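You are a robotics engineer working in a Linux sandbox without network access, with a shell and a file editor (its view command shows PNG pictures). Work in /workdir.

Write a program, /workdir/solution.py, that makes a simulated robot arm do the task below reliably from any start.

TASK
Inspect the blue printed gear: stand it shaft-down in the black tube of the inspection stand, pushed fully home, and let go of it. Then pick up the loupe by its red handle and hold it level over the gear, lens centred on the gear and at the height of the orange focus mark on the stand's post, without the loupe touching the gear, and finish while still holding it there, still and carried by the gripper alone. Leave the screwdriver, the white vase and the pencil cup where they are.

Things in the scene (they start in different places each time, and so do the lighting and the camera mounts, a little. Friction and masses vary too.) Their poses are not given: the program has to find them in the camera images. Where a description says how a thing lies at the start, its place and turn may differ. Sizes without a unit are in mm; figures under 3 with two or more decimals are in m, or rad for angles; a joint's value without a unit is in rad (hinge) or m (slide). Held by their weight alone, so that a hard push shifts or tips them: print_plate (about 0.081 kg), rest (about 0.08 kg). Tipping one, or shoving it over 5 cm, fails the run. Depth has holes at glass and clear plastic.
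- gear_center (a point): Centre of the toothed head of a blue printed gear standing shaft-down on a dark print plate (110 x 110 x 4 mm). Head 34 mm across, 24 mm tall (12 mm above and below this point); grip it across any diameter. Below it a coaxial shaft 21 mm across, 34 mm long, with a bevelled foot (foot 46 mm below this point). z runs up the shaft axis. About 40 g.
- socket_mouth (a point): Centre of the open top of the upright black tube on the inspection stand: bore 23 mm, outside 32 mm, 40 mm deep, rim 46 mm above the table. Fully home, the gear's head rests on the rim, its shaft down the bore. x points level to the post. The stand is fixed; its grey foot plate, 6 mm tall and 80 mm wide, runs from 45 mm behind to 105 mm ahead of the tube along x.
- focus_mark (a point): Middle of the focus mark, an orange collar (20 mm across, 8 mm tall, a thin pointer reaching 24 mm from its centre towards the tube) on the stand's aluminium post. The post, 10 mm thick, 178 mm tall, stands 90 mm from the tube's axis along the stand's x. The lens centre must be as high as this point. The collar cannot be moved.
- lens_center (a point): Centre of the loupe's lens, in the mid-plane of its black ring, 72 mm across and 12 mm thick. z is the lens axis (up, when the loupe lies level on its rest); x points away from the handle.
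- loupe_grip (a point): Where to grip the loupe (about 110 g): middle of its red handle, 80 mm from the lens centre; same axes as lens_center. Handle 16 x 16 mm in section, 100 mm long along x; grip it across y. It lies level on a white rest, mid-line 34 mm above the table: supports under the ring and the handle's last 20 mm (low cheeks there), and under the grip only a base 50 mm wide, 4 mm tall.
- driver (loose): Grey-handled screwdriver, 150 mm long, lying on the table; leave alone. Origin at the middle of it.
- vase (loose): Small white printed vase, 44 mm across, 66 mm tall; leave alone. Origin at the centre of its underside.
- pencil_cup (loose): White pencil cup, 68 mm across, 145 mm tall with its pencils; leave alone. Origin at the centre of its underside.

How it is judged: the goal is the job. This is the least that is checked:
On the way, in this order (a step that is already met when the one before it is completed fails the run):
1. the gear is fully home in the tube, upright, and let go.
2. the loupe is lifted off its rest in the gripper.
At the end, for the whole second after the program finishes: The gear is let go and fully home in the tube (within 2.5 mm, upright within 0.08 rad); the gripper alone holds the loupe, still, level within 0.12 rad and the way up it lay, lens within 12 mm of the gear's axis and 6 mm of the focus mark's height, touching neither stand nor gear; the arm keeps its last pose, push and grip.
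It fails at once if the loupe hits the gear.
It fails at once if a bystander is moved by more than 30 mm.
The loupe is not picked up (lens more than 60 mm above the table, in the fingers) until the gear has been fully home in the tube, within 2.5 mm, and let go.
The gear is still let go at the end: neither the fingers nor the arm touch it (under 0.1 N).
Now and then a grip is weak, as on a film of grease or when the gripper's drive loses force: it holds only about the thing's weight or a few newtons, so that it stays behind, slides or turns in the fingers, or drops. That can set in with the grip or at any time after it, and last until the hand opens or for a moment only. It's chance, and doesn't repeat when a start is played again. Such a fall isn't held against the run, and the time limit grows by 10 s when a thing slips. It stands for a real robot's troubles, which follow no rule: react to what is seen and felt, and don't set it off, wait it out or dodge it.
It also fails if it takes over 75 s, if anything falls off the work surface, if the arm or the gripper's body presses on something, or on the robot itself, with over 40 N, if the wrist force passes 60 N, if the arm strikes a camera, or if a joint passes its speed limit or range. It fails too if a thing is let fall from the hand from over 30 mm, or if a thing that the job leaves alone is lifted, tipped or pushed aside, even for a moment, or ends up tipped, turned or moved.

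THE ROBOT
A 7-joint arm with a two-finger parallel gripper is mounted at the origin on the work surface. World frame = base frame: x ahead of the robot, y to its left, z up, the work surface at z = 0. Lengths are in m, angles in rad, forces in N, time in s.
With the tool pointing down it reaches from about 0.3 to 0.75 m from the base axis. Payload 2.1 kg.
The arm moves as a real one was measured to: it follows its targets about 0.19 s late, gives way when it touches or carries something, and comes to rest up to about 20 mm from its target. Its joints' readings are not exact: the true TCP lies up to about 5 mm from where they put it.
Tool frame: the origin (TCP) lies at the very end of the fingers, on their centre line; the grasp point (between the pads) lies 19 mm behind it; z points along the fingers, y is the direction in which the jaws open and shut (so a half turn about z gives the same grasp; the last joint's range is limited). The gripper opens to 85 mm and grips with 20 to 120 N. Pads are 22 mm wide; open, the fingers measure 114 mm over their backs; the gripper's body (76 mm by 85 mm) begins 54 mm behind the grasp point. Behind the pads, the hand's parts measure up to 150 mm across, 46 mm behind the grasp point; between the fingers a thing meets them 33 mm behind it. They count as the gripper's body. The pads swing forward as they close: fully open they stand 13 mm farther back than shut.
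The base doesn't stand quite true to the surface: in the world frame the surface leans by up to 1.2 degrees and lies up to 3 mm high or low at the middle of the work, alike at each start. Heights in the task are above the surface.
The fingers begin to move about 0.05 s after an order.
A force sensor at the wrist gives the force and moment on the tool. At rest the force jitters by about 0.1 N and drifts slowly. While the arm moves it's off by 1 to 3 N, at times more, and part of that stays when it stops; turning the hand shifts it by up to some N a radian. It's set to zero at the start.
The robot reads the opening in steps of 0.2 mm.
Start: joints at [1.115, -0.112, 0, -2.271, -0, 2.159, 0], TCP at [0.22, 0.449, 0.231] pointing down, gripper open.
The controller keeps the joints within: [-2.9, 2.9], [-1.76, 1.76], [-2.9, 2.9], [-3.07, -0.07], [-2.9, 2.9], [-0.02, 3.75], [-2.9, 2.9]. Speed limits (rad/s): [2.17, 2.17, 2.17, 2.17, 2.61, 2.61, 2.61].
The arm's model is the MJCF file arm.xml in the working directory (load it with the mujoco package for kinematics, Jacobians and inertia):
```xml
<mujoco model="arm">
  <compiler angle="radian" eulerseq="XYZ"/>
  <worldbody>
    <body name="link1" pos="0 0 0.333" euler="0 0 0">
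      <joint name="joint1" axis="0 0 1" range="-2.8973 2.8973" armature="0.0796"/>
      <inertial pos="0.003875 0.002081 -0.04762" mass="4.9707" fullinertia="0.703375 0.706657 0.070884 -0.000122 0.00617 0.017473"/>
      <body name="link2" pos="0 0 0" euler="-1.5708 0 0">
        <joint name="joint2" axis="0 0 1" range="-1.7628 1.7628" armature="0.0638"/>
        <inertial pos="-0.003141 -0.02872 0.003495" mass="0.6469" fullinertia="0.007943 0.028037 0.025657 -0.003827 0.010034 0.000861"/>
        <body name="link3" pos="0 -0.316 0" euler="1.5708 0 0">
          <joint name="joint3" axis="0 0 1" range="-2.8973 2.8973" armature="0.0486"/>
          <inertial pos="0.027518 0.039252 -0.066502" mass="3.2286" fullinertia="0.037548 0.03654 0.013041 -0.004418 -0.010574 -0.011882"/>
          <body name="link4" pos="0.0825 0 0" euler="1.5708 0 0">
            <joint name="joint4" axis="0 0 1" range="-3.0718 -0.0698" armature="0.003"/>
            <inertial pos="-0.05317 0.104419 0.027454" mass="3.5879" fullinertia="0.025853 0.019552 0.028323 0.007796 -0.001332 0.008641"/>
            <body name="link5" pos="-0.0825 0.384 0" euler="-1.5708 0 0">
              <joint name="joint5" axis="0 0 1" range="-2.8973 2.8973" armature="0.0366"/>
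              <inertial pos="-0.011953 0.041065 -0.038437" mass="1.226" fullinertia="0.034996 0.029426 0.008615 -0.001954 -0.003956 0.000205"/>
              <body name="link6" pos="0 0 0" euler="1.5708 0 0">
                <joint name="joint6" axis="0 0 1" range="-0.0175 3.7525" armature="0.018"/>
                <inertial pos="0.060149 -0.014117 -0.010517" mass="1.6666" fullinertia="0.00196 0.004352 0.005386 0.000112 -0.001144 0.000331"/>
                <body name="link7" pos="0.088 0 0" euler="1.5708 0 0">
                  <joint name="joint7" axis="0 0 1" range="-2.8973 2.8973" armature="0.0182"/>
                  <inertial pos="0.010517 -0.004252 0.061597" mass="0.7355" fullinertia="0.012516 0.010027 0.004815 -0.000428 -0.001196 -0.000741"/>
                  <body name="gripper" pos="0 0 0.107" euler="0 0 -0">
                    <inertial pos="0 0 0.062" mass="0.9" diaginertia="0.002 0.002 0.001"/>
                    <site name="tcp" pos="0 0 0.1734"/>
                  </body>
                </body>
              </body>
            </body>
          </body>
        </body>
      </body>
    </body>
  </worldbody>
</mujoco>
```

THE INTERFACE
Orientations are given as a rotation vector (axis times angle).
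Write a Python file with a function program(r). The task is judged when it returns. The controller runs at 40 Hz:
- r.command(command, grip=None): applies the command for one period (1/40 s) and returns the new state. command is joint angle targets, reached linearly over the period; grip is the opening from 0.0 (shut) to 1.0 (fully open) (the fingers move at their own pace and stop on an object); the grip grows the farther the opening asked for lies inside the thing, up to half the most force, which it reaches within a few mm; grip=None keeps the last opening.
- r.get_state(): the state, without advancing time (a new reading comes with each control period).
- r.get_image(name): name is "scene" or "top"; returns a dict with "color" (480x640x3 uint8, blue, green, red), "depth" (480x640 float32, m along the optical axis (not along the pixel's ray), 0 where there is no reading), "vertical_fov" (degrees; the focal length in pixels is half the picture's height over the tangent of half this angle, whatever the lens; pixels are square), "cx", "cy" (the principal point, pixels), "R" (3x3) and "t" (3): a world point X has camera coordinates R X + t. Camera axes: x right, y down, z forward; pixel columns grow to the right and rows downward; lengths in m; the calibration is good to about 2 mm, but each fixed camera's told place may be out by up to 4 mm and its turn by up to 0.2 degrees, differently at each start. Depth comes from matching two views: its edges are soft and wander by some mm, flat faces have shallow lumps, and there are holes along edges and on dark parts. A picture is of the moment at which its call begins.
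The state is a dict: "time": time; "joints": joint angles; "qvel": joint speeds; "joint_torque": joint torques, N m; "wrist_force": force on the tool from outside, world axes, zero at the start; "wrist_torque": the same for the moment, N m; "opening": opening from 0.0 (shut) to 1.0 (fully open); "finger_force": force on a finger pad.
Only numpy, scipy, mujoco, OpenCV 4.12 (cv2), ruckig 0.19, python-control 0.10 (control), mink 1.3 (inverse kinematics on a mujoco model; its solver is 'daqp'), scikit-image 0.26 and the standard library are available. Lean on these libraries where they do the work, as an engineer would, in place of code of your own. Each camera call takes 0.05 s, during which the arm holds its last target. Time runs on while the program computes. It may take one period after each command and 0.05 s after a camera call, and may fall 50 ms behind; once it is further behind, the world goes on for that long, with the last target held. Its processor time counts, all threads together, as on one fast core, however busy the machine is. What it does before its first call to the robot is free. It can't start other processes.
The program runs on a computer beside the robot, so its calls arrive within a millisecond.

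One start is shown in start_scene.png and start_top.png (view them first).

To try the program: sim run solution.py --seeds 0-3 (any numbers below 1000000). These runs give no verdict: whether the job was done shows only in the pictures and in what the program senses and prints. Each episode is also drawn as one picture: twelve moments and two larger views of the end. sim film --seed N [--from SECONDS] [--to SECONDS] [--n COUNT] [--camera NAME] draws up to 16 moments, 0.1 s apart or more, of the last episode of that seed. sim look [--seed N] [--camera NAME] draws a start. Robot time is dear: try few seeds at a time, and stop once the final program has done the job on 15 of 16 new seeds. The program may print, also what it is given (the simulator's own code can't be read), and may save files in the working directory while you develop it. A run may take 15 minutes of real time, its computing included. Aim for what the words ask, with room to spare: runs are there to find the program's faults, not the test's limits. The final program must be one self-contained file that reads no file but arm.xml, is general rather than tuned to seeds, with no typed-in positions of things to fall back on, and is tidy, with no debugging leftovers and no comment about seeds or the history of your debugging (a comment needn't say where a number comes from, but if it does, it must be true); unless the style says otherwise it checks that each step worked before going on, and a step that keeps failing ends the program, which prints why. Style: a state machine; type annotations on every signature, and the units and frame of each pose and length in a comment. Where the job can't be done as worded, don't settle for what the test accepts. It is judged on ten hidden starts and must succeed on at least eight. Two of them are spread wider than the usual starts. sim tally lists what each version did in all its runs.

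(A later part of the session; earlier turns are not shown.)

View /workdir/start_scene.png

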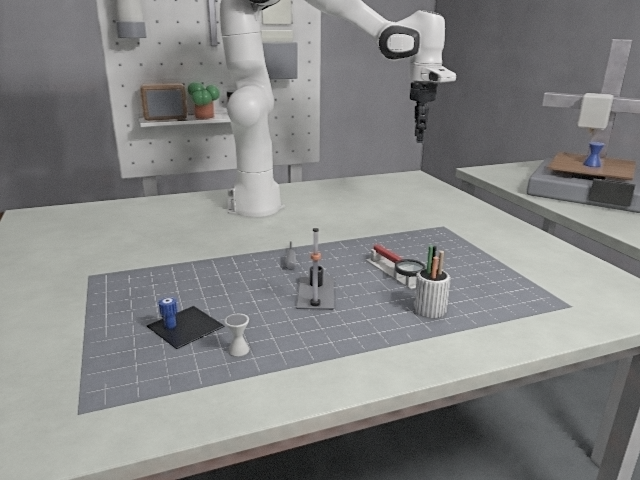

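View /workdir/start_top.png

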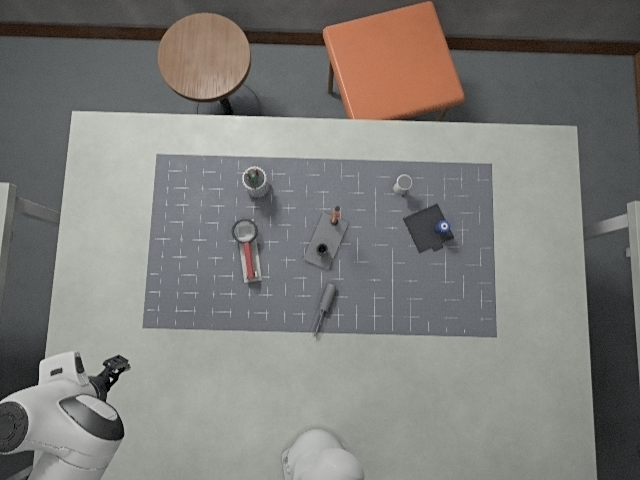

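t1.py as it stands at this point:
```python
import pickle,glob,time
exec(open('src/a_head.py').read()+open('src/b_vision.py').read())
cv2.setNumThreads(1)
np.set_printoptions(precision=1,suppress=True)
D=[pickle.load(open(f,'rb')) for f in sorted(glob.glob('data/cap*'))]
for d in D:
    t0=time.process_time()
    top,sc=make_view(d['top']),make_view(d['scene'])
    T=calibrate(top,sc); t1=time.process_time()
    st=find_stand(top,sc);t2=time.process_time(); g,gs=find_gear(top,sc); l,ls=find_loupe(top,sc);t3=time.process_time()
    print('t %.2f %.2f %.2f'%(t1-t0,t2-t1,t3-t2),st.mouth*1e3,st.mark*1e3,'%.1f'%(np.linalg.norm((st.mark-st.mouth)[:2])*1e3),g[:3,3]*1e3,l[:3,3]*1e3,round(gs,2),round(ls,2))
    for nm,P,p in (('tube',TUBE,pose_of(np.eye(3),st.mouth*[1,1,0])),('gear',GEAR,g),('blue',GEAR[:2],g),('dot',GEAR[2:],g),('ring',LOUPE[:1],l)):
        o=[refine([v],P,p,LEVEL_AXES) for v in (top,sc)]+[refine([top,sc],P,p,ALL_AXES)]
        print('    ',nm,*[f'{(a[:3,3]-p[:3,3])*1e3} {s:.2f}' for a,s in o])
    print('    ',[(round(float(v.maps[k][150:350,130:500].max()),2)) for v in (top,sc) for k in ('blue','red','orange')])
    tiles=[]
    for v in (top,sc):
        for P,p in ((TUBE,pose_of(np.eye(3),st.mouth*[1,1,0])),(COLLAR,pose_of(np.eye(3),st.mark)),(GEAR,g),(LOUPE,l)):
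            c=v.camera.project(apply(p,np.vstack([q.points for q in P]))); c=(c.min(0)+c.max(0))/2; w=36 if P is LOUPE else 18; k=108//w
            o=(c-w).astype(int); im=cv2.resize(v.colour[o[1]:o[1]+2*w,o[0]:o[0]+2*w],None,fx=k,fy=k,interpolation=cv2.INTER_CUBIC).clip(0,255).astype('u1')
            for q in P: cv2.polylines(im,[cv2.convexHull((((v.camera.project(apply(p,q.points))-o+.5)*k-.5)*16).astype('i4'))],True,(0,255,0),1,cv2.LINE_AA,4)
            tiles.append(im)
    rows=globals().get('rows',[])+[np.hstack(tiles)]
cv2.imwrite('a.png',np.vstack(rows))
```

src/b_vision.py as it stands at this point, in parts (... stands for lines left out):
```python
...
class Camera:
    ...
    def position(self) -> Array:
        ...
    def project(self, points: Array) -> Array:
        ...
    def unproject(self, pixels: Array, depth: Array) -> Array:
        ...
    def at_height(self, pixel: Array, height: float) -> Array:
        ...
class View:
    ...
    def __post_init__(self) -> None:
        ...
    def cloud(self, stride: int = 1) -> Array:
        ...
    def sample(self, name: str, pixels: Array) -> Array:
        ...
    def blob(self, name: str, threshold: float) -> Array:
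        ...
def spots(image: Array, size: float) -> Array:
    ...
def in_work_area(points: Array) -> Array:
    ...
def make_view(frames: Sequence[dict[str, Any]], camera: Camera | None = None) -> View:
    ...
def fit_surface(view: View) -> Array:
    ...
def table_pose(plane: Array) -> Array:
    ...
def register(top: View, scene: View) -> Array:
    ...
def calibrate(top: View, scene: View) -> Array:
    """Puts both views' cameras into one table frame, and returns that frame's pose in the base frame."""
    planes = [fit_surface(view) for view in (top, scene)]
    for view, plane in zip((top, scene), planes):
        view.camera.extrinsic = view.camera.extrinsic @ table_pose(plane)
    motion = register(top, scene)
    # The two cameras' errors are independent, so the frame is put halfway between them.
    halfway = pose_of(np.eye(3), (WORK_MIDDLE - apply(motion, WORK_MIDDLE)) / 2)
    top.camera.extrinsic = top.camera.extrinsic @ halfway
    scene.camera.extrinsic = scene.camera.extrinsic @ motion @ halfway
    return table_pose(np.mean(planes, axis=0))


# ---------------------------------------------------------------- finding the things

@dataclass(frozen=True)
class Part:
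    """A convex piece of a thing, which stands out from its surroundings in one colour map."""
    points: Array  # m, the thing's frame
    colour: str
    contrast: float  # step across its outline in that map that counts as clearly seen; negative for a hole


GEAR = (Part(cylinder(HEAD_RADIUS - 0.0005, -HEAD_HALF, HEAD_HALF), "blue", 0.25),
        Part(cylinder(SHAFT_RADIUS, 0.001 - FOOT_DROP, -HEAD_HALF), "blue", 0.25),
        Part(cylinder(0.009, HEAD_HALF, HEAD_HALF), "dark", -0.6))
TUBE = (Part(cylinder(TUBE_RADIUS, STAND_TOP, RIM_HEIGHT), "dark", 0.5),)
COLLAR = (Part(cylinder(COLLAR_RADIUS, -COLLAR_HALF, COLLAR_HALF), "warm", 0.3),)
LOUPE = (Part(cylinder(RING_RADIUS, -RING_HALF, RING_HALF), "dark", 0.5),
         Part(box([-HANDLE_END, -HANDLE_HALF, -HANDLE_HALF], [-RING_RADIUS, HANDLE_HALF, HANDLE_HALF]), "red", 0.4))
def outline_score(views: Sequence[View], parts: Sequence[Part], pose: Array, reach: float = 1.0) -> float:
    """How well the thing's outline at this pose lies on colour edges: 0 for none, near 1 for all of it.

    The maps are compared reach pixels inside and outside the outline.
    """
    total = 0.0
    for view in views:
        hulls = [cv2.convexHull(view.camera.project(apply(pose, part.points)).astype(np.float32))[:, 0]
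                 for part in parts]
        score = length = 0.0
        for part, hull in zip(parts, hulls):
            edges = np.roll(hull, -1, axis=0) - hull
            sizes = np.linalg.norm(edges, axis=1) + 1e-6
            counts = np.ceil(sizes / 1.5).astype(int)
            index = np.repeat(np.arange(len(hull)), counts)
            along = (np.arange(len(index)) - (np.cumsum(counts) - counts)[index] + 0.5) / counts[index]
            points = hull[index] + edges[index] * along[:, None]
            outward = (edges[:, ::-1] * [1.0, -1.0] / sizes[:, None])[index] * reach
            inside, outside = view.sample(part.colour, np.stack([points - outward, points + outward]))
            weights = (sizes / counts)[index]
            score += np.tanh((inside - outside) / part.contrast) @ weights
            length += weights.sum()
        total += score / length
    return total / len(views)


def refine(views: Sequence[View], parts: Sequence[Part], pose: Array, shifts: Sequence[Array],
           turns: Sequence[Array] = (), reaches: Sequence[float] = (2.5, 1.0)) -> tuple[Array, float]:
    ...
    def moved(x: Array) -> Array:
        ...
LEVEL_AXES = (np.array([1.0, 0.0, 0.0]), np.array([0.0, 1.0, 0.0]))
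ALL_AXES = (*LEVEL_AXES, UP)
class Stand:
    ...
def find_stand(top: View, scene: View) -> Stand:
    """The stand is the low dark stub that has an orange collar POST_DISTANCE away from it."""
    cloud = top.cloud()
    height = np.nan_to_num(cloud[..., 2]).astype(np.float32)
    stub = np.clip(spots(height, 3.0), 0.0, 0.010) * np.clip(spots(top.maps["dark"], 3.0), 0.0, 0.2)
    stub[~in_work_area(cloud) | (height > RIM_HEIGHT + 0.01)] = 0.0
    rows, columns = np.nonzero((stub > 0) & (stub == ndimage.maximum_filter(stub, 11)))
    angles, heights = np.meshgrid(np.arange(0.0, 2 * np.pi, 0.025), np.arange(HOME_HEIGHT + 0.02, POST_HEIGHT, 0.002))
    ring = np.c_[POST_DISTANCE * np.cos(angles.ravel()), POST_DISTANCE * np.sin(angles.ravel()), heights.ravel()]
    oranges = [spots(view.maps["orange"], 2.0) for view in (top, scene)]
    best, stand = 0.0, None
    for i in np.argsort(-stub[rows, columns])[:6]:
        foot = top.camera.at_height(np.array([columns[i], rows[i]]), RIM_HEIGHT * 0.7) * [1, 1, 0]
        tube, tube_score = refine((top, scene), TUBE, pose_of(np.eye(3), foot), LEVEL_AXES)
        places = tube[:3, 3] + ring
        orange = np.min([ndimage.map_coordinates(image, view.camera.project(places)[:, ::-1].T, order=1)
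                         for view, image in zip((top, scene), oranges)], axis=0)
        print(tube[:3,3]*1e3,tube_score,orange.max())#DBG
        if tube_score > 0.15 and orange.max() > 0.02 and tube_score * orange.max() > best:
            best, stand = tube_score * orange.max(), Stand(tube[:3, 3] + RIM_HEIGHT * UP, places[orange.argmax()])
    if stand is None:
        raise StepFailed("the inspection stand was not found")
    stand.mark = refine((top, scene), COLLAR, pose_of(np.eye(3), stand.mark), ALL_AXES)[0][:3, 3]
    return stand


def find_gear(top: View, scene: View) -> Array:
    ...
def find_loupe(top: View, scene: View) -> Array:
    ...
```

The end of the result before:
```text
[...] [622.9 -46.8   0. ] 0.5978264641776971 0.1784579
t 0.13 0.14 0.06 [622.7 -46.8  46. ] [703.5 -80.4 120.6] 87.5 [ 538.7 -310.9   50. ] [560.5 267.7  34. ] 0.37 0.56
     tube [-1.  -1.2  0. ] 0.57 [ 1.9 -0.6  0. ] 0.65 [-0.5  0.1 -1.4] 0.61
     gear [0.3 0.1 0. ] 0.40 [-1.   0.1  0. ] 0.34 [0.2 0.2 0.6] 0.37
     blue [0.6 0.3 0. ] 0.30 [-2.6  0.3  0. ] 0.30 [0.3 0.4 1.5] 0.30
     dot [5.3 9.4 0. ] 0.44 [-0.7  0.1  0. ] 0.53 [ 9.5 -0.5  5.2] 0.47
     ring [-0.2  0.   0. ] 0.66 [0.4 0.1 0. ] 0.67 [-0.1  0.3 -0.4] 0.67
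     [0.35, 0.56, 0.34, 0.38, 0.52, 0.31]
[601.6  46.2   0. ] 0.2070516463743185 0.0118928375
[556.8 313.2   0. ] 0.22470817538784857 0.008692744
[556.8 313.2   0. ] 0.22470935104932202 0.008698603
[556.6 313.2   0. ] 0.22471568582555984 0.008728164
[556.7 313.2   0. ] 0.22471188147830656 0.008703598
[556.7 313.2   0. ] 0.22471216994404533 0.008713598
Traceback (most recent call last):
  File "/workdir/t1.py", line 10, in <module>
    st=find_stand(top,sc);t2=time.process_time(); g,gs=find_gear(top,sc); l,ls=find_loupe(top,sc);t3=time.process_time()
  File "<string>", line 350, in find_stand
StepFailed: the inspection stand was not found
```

```bash
cd /workdir; python3 - <<'E'
s=open('src/b_vision.py').read()
s=s.replace('''np.clip(spots(height, 3.0), 0.0, 0.010) * np.clip(spots(top.maps["dark"], 3.0), 0.0, 0.2)''','''np.tanh(spots(height, 3.0).clip(0.0) / 0.010) * np.tanh(spots(top.maps["dark"], 3.0).clip(0.0) / 0.2)''')
s=s.replace("        print(tube[:3,3]*1e3,tube_score,orange.max())#DBG\n","")
s=s.replace('''negative for a hole
''','''negative for a drop
    max_reach: float = 4.0  # pixels; how far to either side of the outline it makes sense to look
''').replace('"dark", -0.6)','"dark", -0.6, 1.0)').replace("[index] * reach","[index] * min(reach, part.max_reach)").replace("cylinder(0.009, HEAD","cylinder(0.0085, HEAD")
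open('src/b_vision.py','w').write(s)
E
OMP_NUM_THREADS=1 python3 t1.py
```

View /workdir/a.png

```text
t 0.15 0.14 0.05 [622.9 -46.9  46. ] [703.5 -80.3 120.5] 87.2 [ 538.7 -310.9   50. ] [560.5 267.7  34. ] 0.36 0.56
     tube [-1.2 -1.2  0. ] 0.57 [ 1.7 -0.5  0. ] 0.66 [-0.7  0.2 -1.5] 0.61
     gear [0.1 0.2 0. ] 0.39 [-0.9  0.1  0. ] 0.33 [0.1 0.1 0.5] 0.36
     blue [0.5 0.5 0. ] 0.30 [-2.7  0.3  0. ] 0.30 [0.2 0.4 1.4] 0.30
     dot [0.1 0.1 0. ] 0.74 [-0.7 -0.1  0. ] 0.48 [-0.  -0.   0.3] 0.61
     ring [-0.2  0.   0. ] 0.66 [0.4 0.1 0. ] 0.67 [-0.1  0.3 -0.4] 0.67
     [0.35, 0.56, 0.34, 0.38, 0.52, 0.31]
t 0.14 0.13 0.05 [508.8  34.2  46. ] [594.5  43.  132.8] 86.1 [574.7 325.7  50. ] [ 504.4 -335.8   34. ] 0.31 0.6
     tube [-1.1 -0.7  0. ] 0.71 [ 2.3 -0.5  0. ] 0.80 [-0.6  0.4 -1.6] 0.74
     gear [-0.3 -0.1  0. ] 0.33 [ 1.8 -0.1  0. ] 0.30 [ 0.   0.3 -0.7] 0.32
     blue [0.1 0.2 0. ] 0.24 [-2.  3.  0.] 0.27 [0.5 0.5 1. ] 0.25
     dot [-0.5 -0.1  0. ] 0.66 [ 2.1 -0.4  0. ] 0.55 [-0.2  0.2 -0.8] 0.61
     ring [-0.1  0.8  0. ] 0.71 [ 0.3 -0.3  0. ] 0.80 [-0.2  0.1 -0.5] 0.75
     [0.29, 0.61, 0.27, 0.31, 0.59, 0.26]
t 0.12 0.14 0.05 [619.7 -36.2  46. ] [696.7   4.3 146.7] 87.0 [635.6 265.4  50. ] [ 614.1 -256.4   34. ] 0.33 0.55
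     tube [-1.9 -0.3  0. ] 0.49 [1.6 0.  0. ] 0.81 [-1.5  1.  -2. ] 0.65
     gear [-0.5 -0.4  0. ] 0.40 [ 2.  -0.2  0. ] 0.27 [-0.9 -0.5  3.7] 0.34
     blue [-0.8 -0.4  0. ] 0.34 [-2.2  2.8  0. ] 0.27 [-0.6  0.7  0.2] 0.31
     dot [-0.4 -0.3  0. ] 0.62 [4.3 0.2 0. ] 0.33 [-1.5 -1.6  5.1] 0.55
     ring [0.3 0.4 0. ] 0.59 [-0.2 -0.5  0. ] 0.61 [ 0.   0.  -0.1] 0.60
     [0.39, 0.61, 0.37, 0.33, 0.59, 0.2]
t 0.12 0.14 0.06 [560.3  47.9  46. ] [635.8   9.2 137.6] 84.8 [473.4 308.1  50. ] [ 531.9 -177.1   34. ] 0.31 0.52
     tube [-2.7  3.9  0. ] 0.46 [ 1.3 -0.5  0. ] 0.58 [-0.1  0.1 -0.9] 0.54
     gear [0.2 0.  0. ] 0.37 [-3.4  2.1  0. ] 0.24 [ 0.1 -0.3  1.7] 0.31
     blue [ 0.7 -0.3  0. ] 0.31 [-3.7  2.3  0. ] 0.22 [ 0.7 -0.9  2.3] 0.26
     dot [0.1 0.1 0. ] 0.61 [-0.2  0.3  0. ] 0.37 [0.1 0.1 0.2] 0.49
     ring [-0.1 -0.3  0. ] 0.54 [ 0.4 -0.   0. ] 0.60 [-0.3 -0.  -0.6] 0.57
     [0.34, 0.67, 0.33, 0.22, 0.6, 0.21]
t 0.12 0.14 0.06 [522.4 -87.1  46. ] [ 606.9 -104.7  129.4] 86.3 [ 583.  -374.9   50. ] [594.4 261.2  34. ] 0.37 0.55
     tube [ 0.6 -5.5  0. ] 0.56 [2.1 0.8 0. ] 0.63 [-1.9  1.  -1.8] 0.53
     gear [0.2 0.  0. ] 0.44 [-0.6 -0.   0. ] 0.31 [0.1 0.2 0.4] 0.38
     blue [-0.6  1.1  0. ] 0.39 [-1.5  0.2  0. ] 0.28 [-0.6  0.5  0.3] 0.33
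     dot [ 0.5 -0.4  0. ] 0.69 [-0.5 -0.1  0. ] 0.50 [ 0.5 -0.2  0.6] 0.59
     ring [-0.5 -0.4  0. ] 0.67 [1.  0.4 0. ] 0.58 [-0.1  0.7 -0.6] 0.62
     [0.44, 0.71, 0.28, 0.35, 0.57, 0.19]
t 0.12 0.14 0.05 [601.6  77.2  46. ] [678.9  41.2 143.9] 85.3 [ 588.6 -332.8   50. ] [507.7 169.1  34. ] 0.28 0.52
     tube [-2.4 -0.2  0. ] 0.48 [ 1.7 -0.8  0. ] 0.53 [-1.8  0.4 -2.1] 0.51
     gear [0.1 0.9 0. ] 0.38 [-1.4 -1.2  0. ] 0.20 [-0.   0.   0.3] 0.28
     blue [-1.2  0.7  0. ] 0.32 [-2.6 -1.1  0. ] 0.18 [-1.3 -0.7  0.3] 0.25
     dot [0.2 1.  0. ] 0.61 [-0.6 -1.5  0. ] 0.30 [ 1.1 -0.  -4.5] 0.49
     ring [0. 0. 0.] 0.70 [-0.3  0.1  0. ] 0.66 [ 0.1  0.1 -0.1] 0.68
     [0.35, 0.55, 0.28, 0.2, 0.33, 0.17]
t 0.12 0.14 0.06 [570.8 128.1  46. ] [656.6 104.7 113.6] 88.9 [ 557.5 -169.6   50. ] [489.9 376.   34. ] 0.34 0.57
     tube [-1.3 -0.7  0. ] 0.73 [ 2.4 -0.5  0. ] 0.78 [-0.5  0.5 -1.7] 0.75
     gear [ 0.1 -0.2  0. ] 0.34 [-0.9  0.4  0. ] 0.35 [ 0.2 -0.   0.6] 0.35
     blue [-0.1  0.1  0. ] 0.26 [-2.7  1.1  0. ] 0.34 [-0.2  0.5  1.3] 0.30
     dot [ 0.2 -0.2  0. ] 0.62 [ 0.9 -0.7  0. ] 0.42 [ 0.2 -0.3  0.3] 0.52
     ring [-0.1  0.1  0. ] 0.65 [ 1.4 -1.1  0. ] 0.72 [-0.2  0.4 -1. ] 0.69
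     [0.31, 0.69, 0.25, 0.41, 0.48, 0.31]
t 0.12 0.13 0.05 [459.9 -78.   46. ] [542.  -90.4 139.4] 83.0 [631.7 303.1  50. ] [ 513.7 -377.6   34. ] 0.26 0.5
     tube [-0.1 -2.3  0. ] 0.43 [1.  0.2 0. ] 0.56 [-1.8  0.6 -1.4] 0.48
     gear [-0.2  0.1  0. ] 0.33 [ 0.8 -0.6  0. ] 0.19 [-0.1  0.1 -0.5] 0.26
     blue [-1.5 -0.4  0. ] 0.25 [-6.3  3.9  0. ] 0.17 [-1.9 -0.   2.4] 0.21
     dot [0.2 0.2 0. ] 0.64 [ 2.2 -1.2  0. ] 0.36 [ 0.4  0.5 -1.1] 0.50
     ring [0.2 0.  0. ] 0.58 [-0.3  0.1  0. ] 0.51 [ 0.1  0.  -0.2] 0.54
     [0.29, 0.64, 0.25, 0.2, 0.13, 0.17]
```

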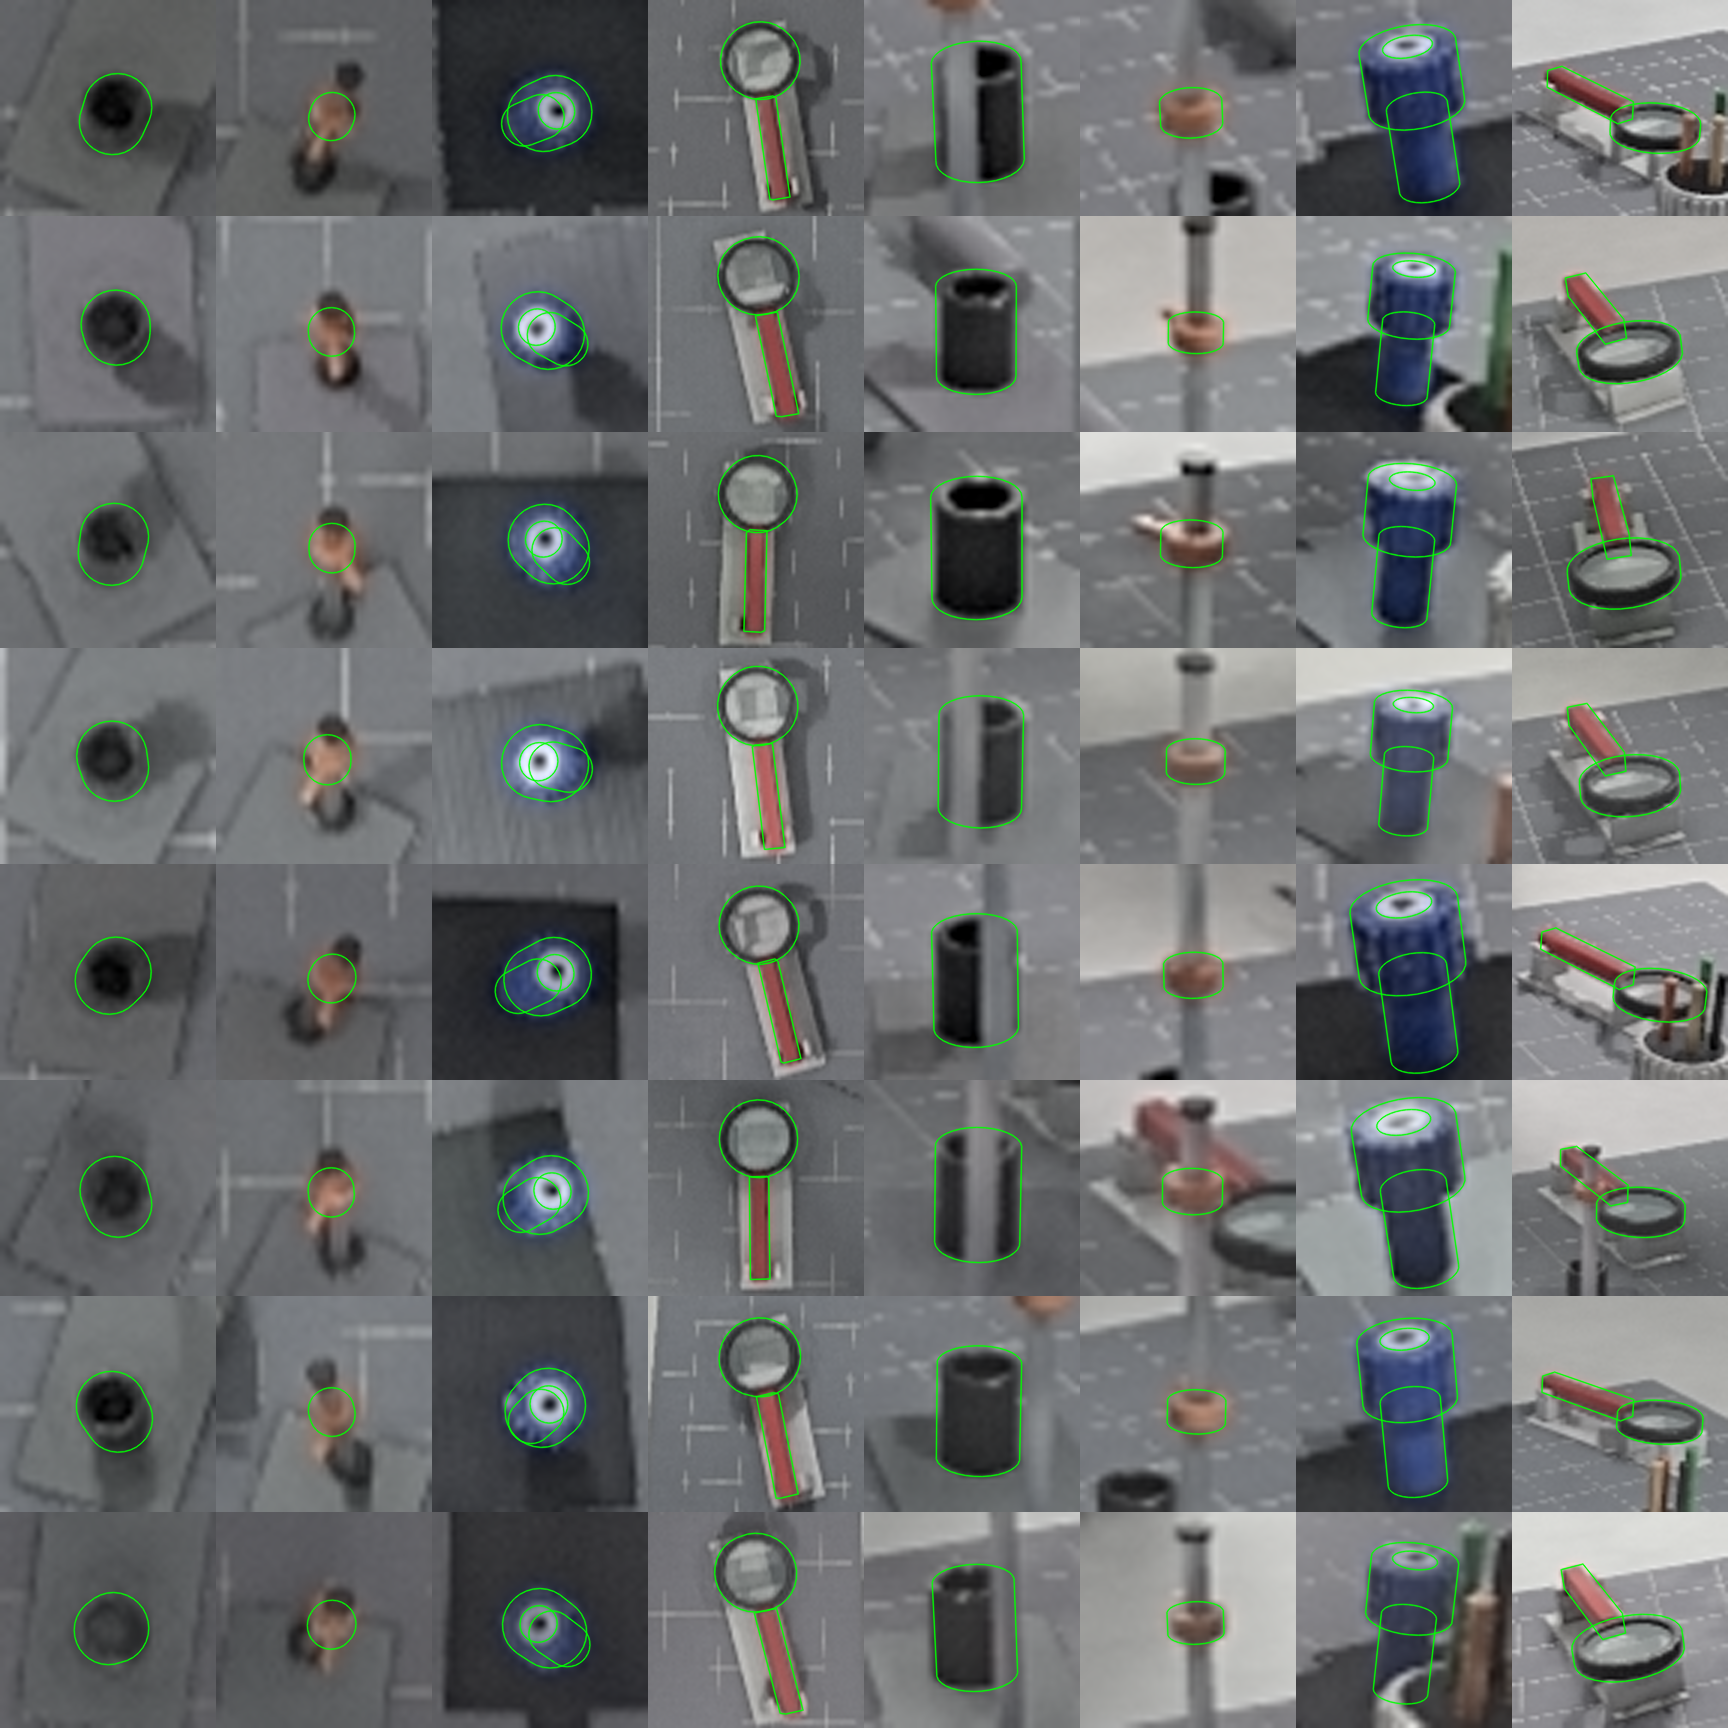

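```bash
cd /workdir; cat > ident.py <<'E'
import numpy as np, mujoco, pickle
m=mujoco.MjModel.from_xml_path('arm.xml'); d=mujoco.MjData(m)
def fk(q):
    d.qpos[:]=q; mujoco.mj_kinematics(m,d); mujoco.mj_comPos(m,d); return d.site_xpos[0].copy(), d.site_xmat[0].reshape(3,3).copy()
def jac(q):
    fk(q);J=np.zeros((6,7)); mujoco.mj_jacSite(m,d,J[:3],J[3:],0); return J
from scipy.spatial.transform import Rotation as Ro
def ik(p,R,q):
    q=q.copy()
    for _ in range(30):
        a,B=fk(q); e=np.r_[p-a,Ro.from_matrix(R@B.T).as_rotvec()]
        if abs(e).max()<1e-6:break
        q+=np.linalg.pinv(jac(q))@e*.8
    return q
def program(r):
    L=[]
    q=r.get_state()['joints'].copy()
    def cmd(q,g=None):
        s=r.command(q,g); L.append((q.copy(),s))
    def go(q1,T,hold):
        nonlocal q
        n=int(T*40)
        for i in range(1,n+1):
            u=i/n; cmd(q+(q1-q)*(u**3*(10-15*u+6*u*u)))
        q=q1
        for i in range(int(hold*40)):cmd(q)
    R=np.diag([1.,-1,-1])
    go(ik(np.array([.45,.25,.3]),R,q),1.5,1.)
    go(ik(np.array([.52,0,.3]),R,q),1.5,1.5)
    p=np.array([.52,0,.3])
    for ax in range(3):
        e=np.eye(3)[ax]
        for dlt in (.02,-.02,0):
            q1=ik(p+e*dlt,R,q); q0=q
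            for i in range(1,41): cmd(q0+(q1-q0)*i/40)
            q=q1
            for i in range(16):cmd(q)
    for g in (0.,1.,.5):
        for i in range(40):cmd(q,g)
    pickle.dump(L,open('data/ident.pkl','wb'))
E
sim run ident.py --seeds 0; cat > pl.py <<'E'
import pickle,numpy as np
from ident import *
try:
    import matplotlib; matplotlib.use('Agg'); import matplotlib.pyplot as plt
except Exception as e: print(e)
E
python3 pl.py
```

```text
seed 0: ran (22.4 s)
  peaks (forces smoothed over 0.04 s; joint_speed as a share of its limit): {'wrist_N': 1.63, 'joint_speed': 0.23}
seed 0 drawn, picture: /workdir/pics/film_9_0.png
1 run
```

```bash
cd /workdir; cat >> pl.py <<'E'
L=pickle.load(open('data/ident.pkl','rb'))
t=np.array([s['time'] for q,s in L]);Q=np.array([q for q,s in L]);M=np.array([s['joints'] for q,s in L])
P=np.array([fk(q)[0] for q in Q]);PM=np.array([fk(q)[0] for q in M])
f,a=plt.subplots(5,1,figsize=(16,16))
a[0].plot(t,(P-[.52,0,.3])*1e3,'--');a[0].set_prop_cycle(None);a[0].plot(t,(PM-[.52,0,.3])*1e3);a[0].set_ylim(-35,35)
a[1].plot(t,(M-Q)*1e3);a[1].set_ylim(-50,50);a[1].legend(list('1234567'))
a[2].plot(t,[s['wrist_force'] for q,s in L]);a[3].plot(t,[s['wrist_torque'] for q,s in L]);a[4].plot(t,[s['opening'] for q,s in L])
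for x in a:x.grid()
plt.tight_layout();plt.savefig('a.png')
E
python3 pl.py
```

View /workdir/a.png

View /workdir/pics/film_9_0.png

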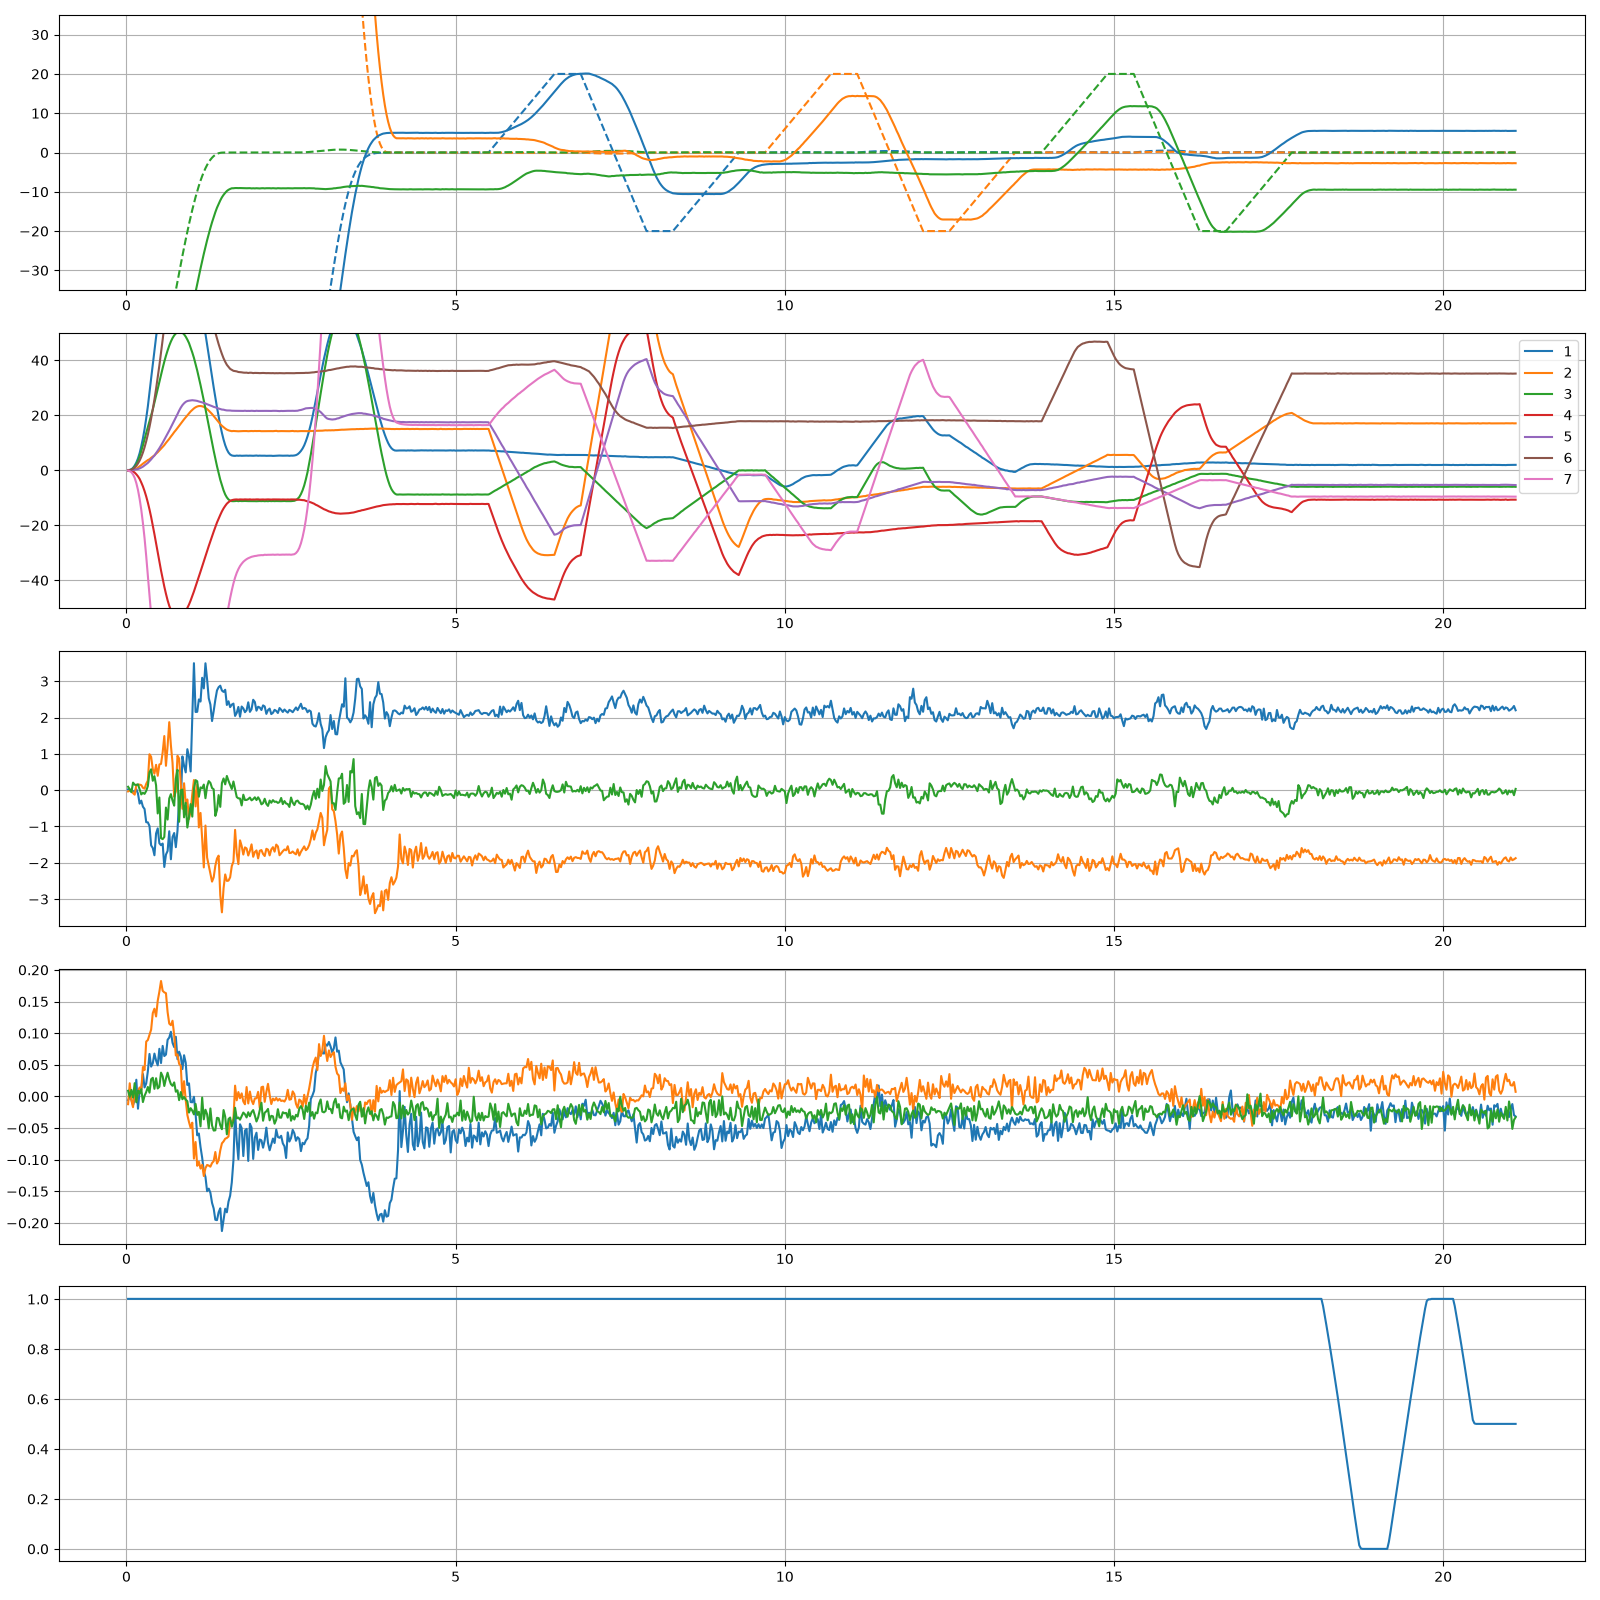

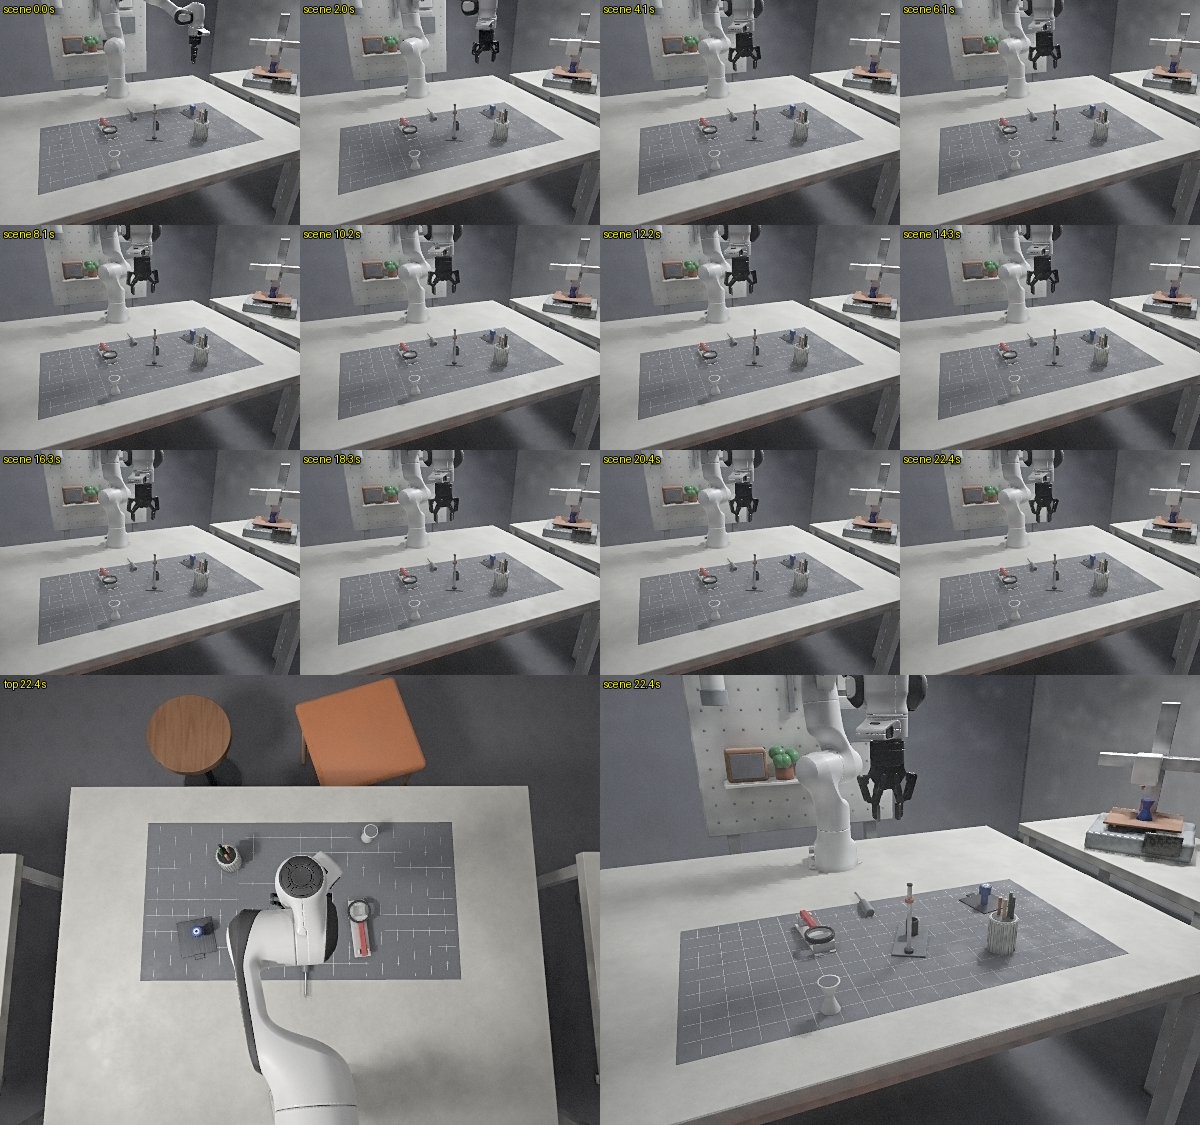

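```bash
cd /workdir; cat > fit.py <<'E'
import pickle,numpy as np
from ident import *
import matplotlib; matplotlib.use('Agg'); import matplotlib.pyplot as plt
np.set_printoptions(precision=2,suppress=True,linewidth=160)
L=pickle.load(open('data/ident.pkl','rb'))
t=np.array([s['time'] for q,s in L]);Q=np.array([q for q,s in L]);M=np.array([s['joints'] for q,s in L]);V=np.array([s['qvel'] for q,s in L]);T=np.array([s['joint_torque'] for q,s in L])
A=np.gradient(V,.025,axis=0)
G=[];ID=[];JJ=[]
for q,v,a in zip(M,V,A):
    d.qpos[:]=q;d.qvel[:]=0;mujoco.mj_forward(m,d);g=d.qfrc_bias.copy();G.append(g)
    d.qvel[:]=v;d.qacc[:]=a;mujoco.mj_inverse(m,d);ID.append(d.qfrc_inverse-g);JJ.append(jac(q))
G=np.array(G);ID=np.array(ID);JJ=np.array(JJ)
Y=T-G
for lag in (0,.5,1,1.5,2):
    Qc=np.array([np.interp(t-lag*.025,t,Q[:,j]) for j in range(7)]).T
    X=[]
    for e,v,J in zip(Qc-M,V,JJ):
        X.append(np.c_[np.diag(e),J[:3].T@J[:3]@e,J[3:].T@J[3:]@e,-np.diag(v),-J[:3].T@J[:3]@v,-J[3:].T@J[3:]@v,np.eye(7)])
    X=np.array(X);c=np.linalg.lstsq(X.reshape(-1,X.shape[2]),Y.ravel(),rcond=None)[0]
    print(lag,c,(X@c-Y).std(0))
f,a=plt.subplots(7,2,figsize=(16,16))
for j in range(7):
    a[j,0].plot(t,Y[:,j]);a[j,0].plot(t,ID[:,j]);a[j,1].plot(V[:,j],(Y-ID)[:,j],'.');a[j,1].set_xlim(-.15,.15)
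plt.tight_layout();plt.savefig('a.png')
E
python3 fit.py
```

View /workdir/a.png

```text
0 [ 42.31  53.5   73.75  25.58  38.4   22.5   15.88 171.27   2.4    9.51  13.4   13.91   5.27   8.98   3.31   2.95  23.01   0.4    0.02  -0.26  -0.12   0.68
   0.03   0.05  -0.03] [0.26 0.26 0.26 0.28 0.17 0.08 0.16]
0.5 [ 44.53  53.74  79.02  25.17  37.56  21.95  15.72 187.52   3.53   9.38  13.11  13.82   5.     8.34   3.05   2.77  24.     0.59   0.02  -0.22  -0.17   0.66
   0.02   0.05  -0.03] [0.26 0.24 0.24 0.27 0.15 0.08 0.14]
1 [ 47.37  53.77  84.85  24.52  36.46  21.19  15.34 205.65   4.89   9.27  12.73  13.65   4.68   7.58   2.76   2.55  25.01   0.79   0.02  -0.17  -0.23   0.64
   0.01   0.04  -0.03] [0.25 0.22 0.22 0.27 0.14 0.08 0.12]
1.5 [ 50.58  53.76  90.47  23.87  35.32  20.4   14.84 222.84   6.27   9.12  12.29  13.27   4.35   6.75   2.46   2.3   25.43   0.96   0.02  -0.13  -0.28   0.62
   0.01   0.03  -0.02] [0.26 0.21 0.21 0.26 0.13 0.09 0.1 ]
2 [ 54.52  53.56  96.38  23.04  34.    19.45  14.14 241.05   7.8    8.96  11.78  12.76   3.98   5.81   2.16   2.03  25.68   1.12   0.02  -0.09  -0.34   0.6
  -0.     0.01  -0.02] [0.26 0.2  0.2  0.26 0.12 0.1  0.08]
```

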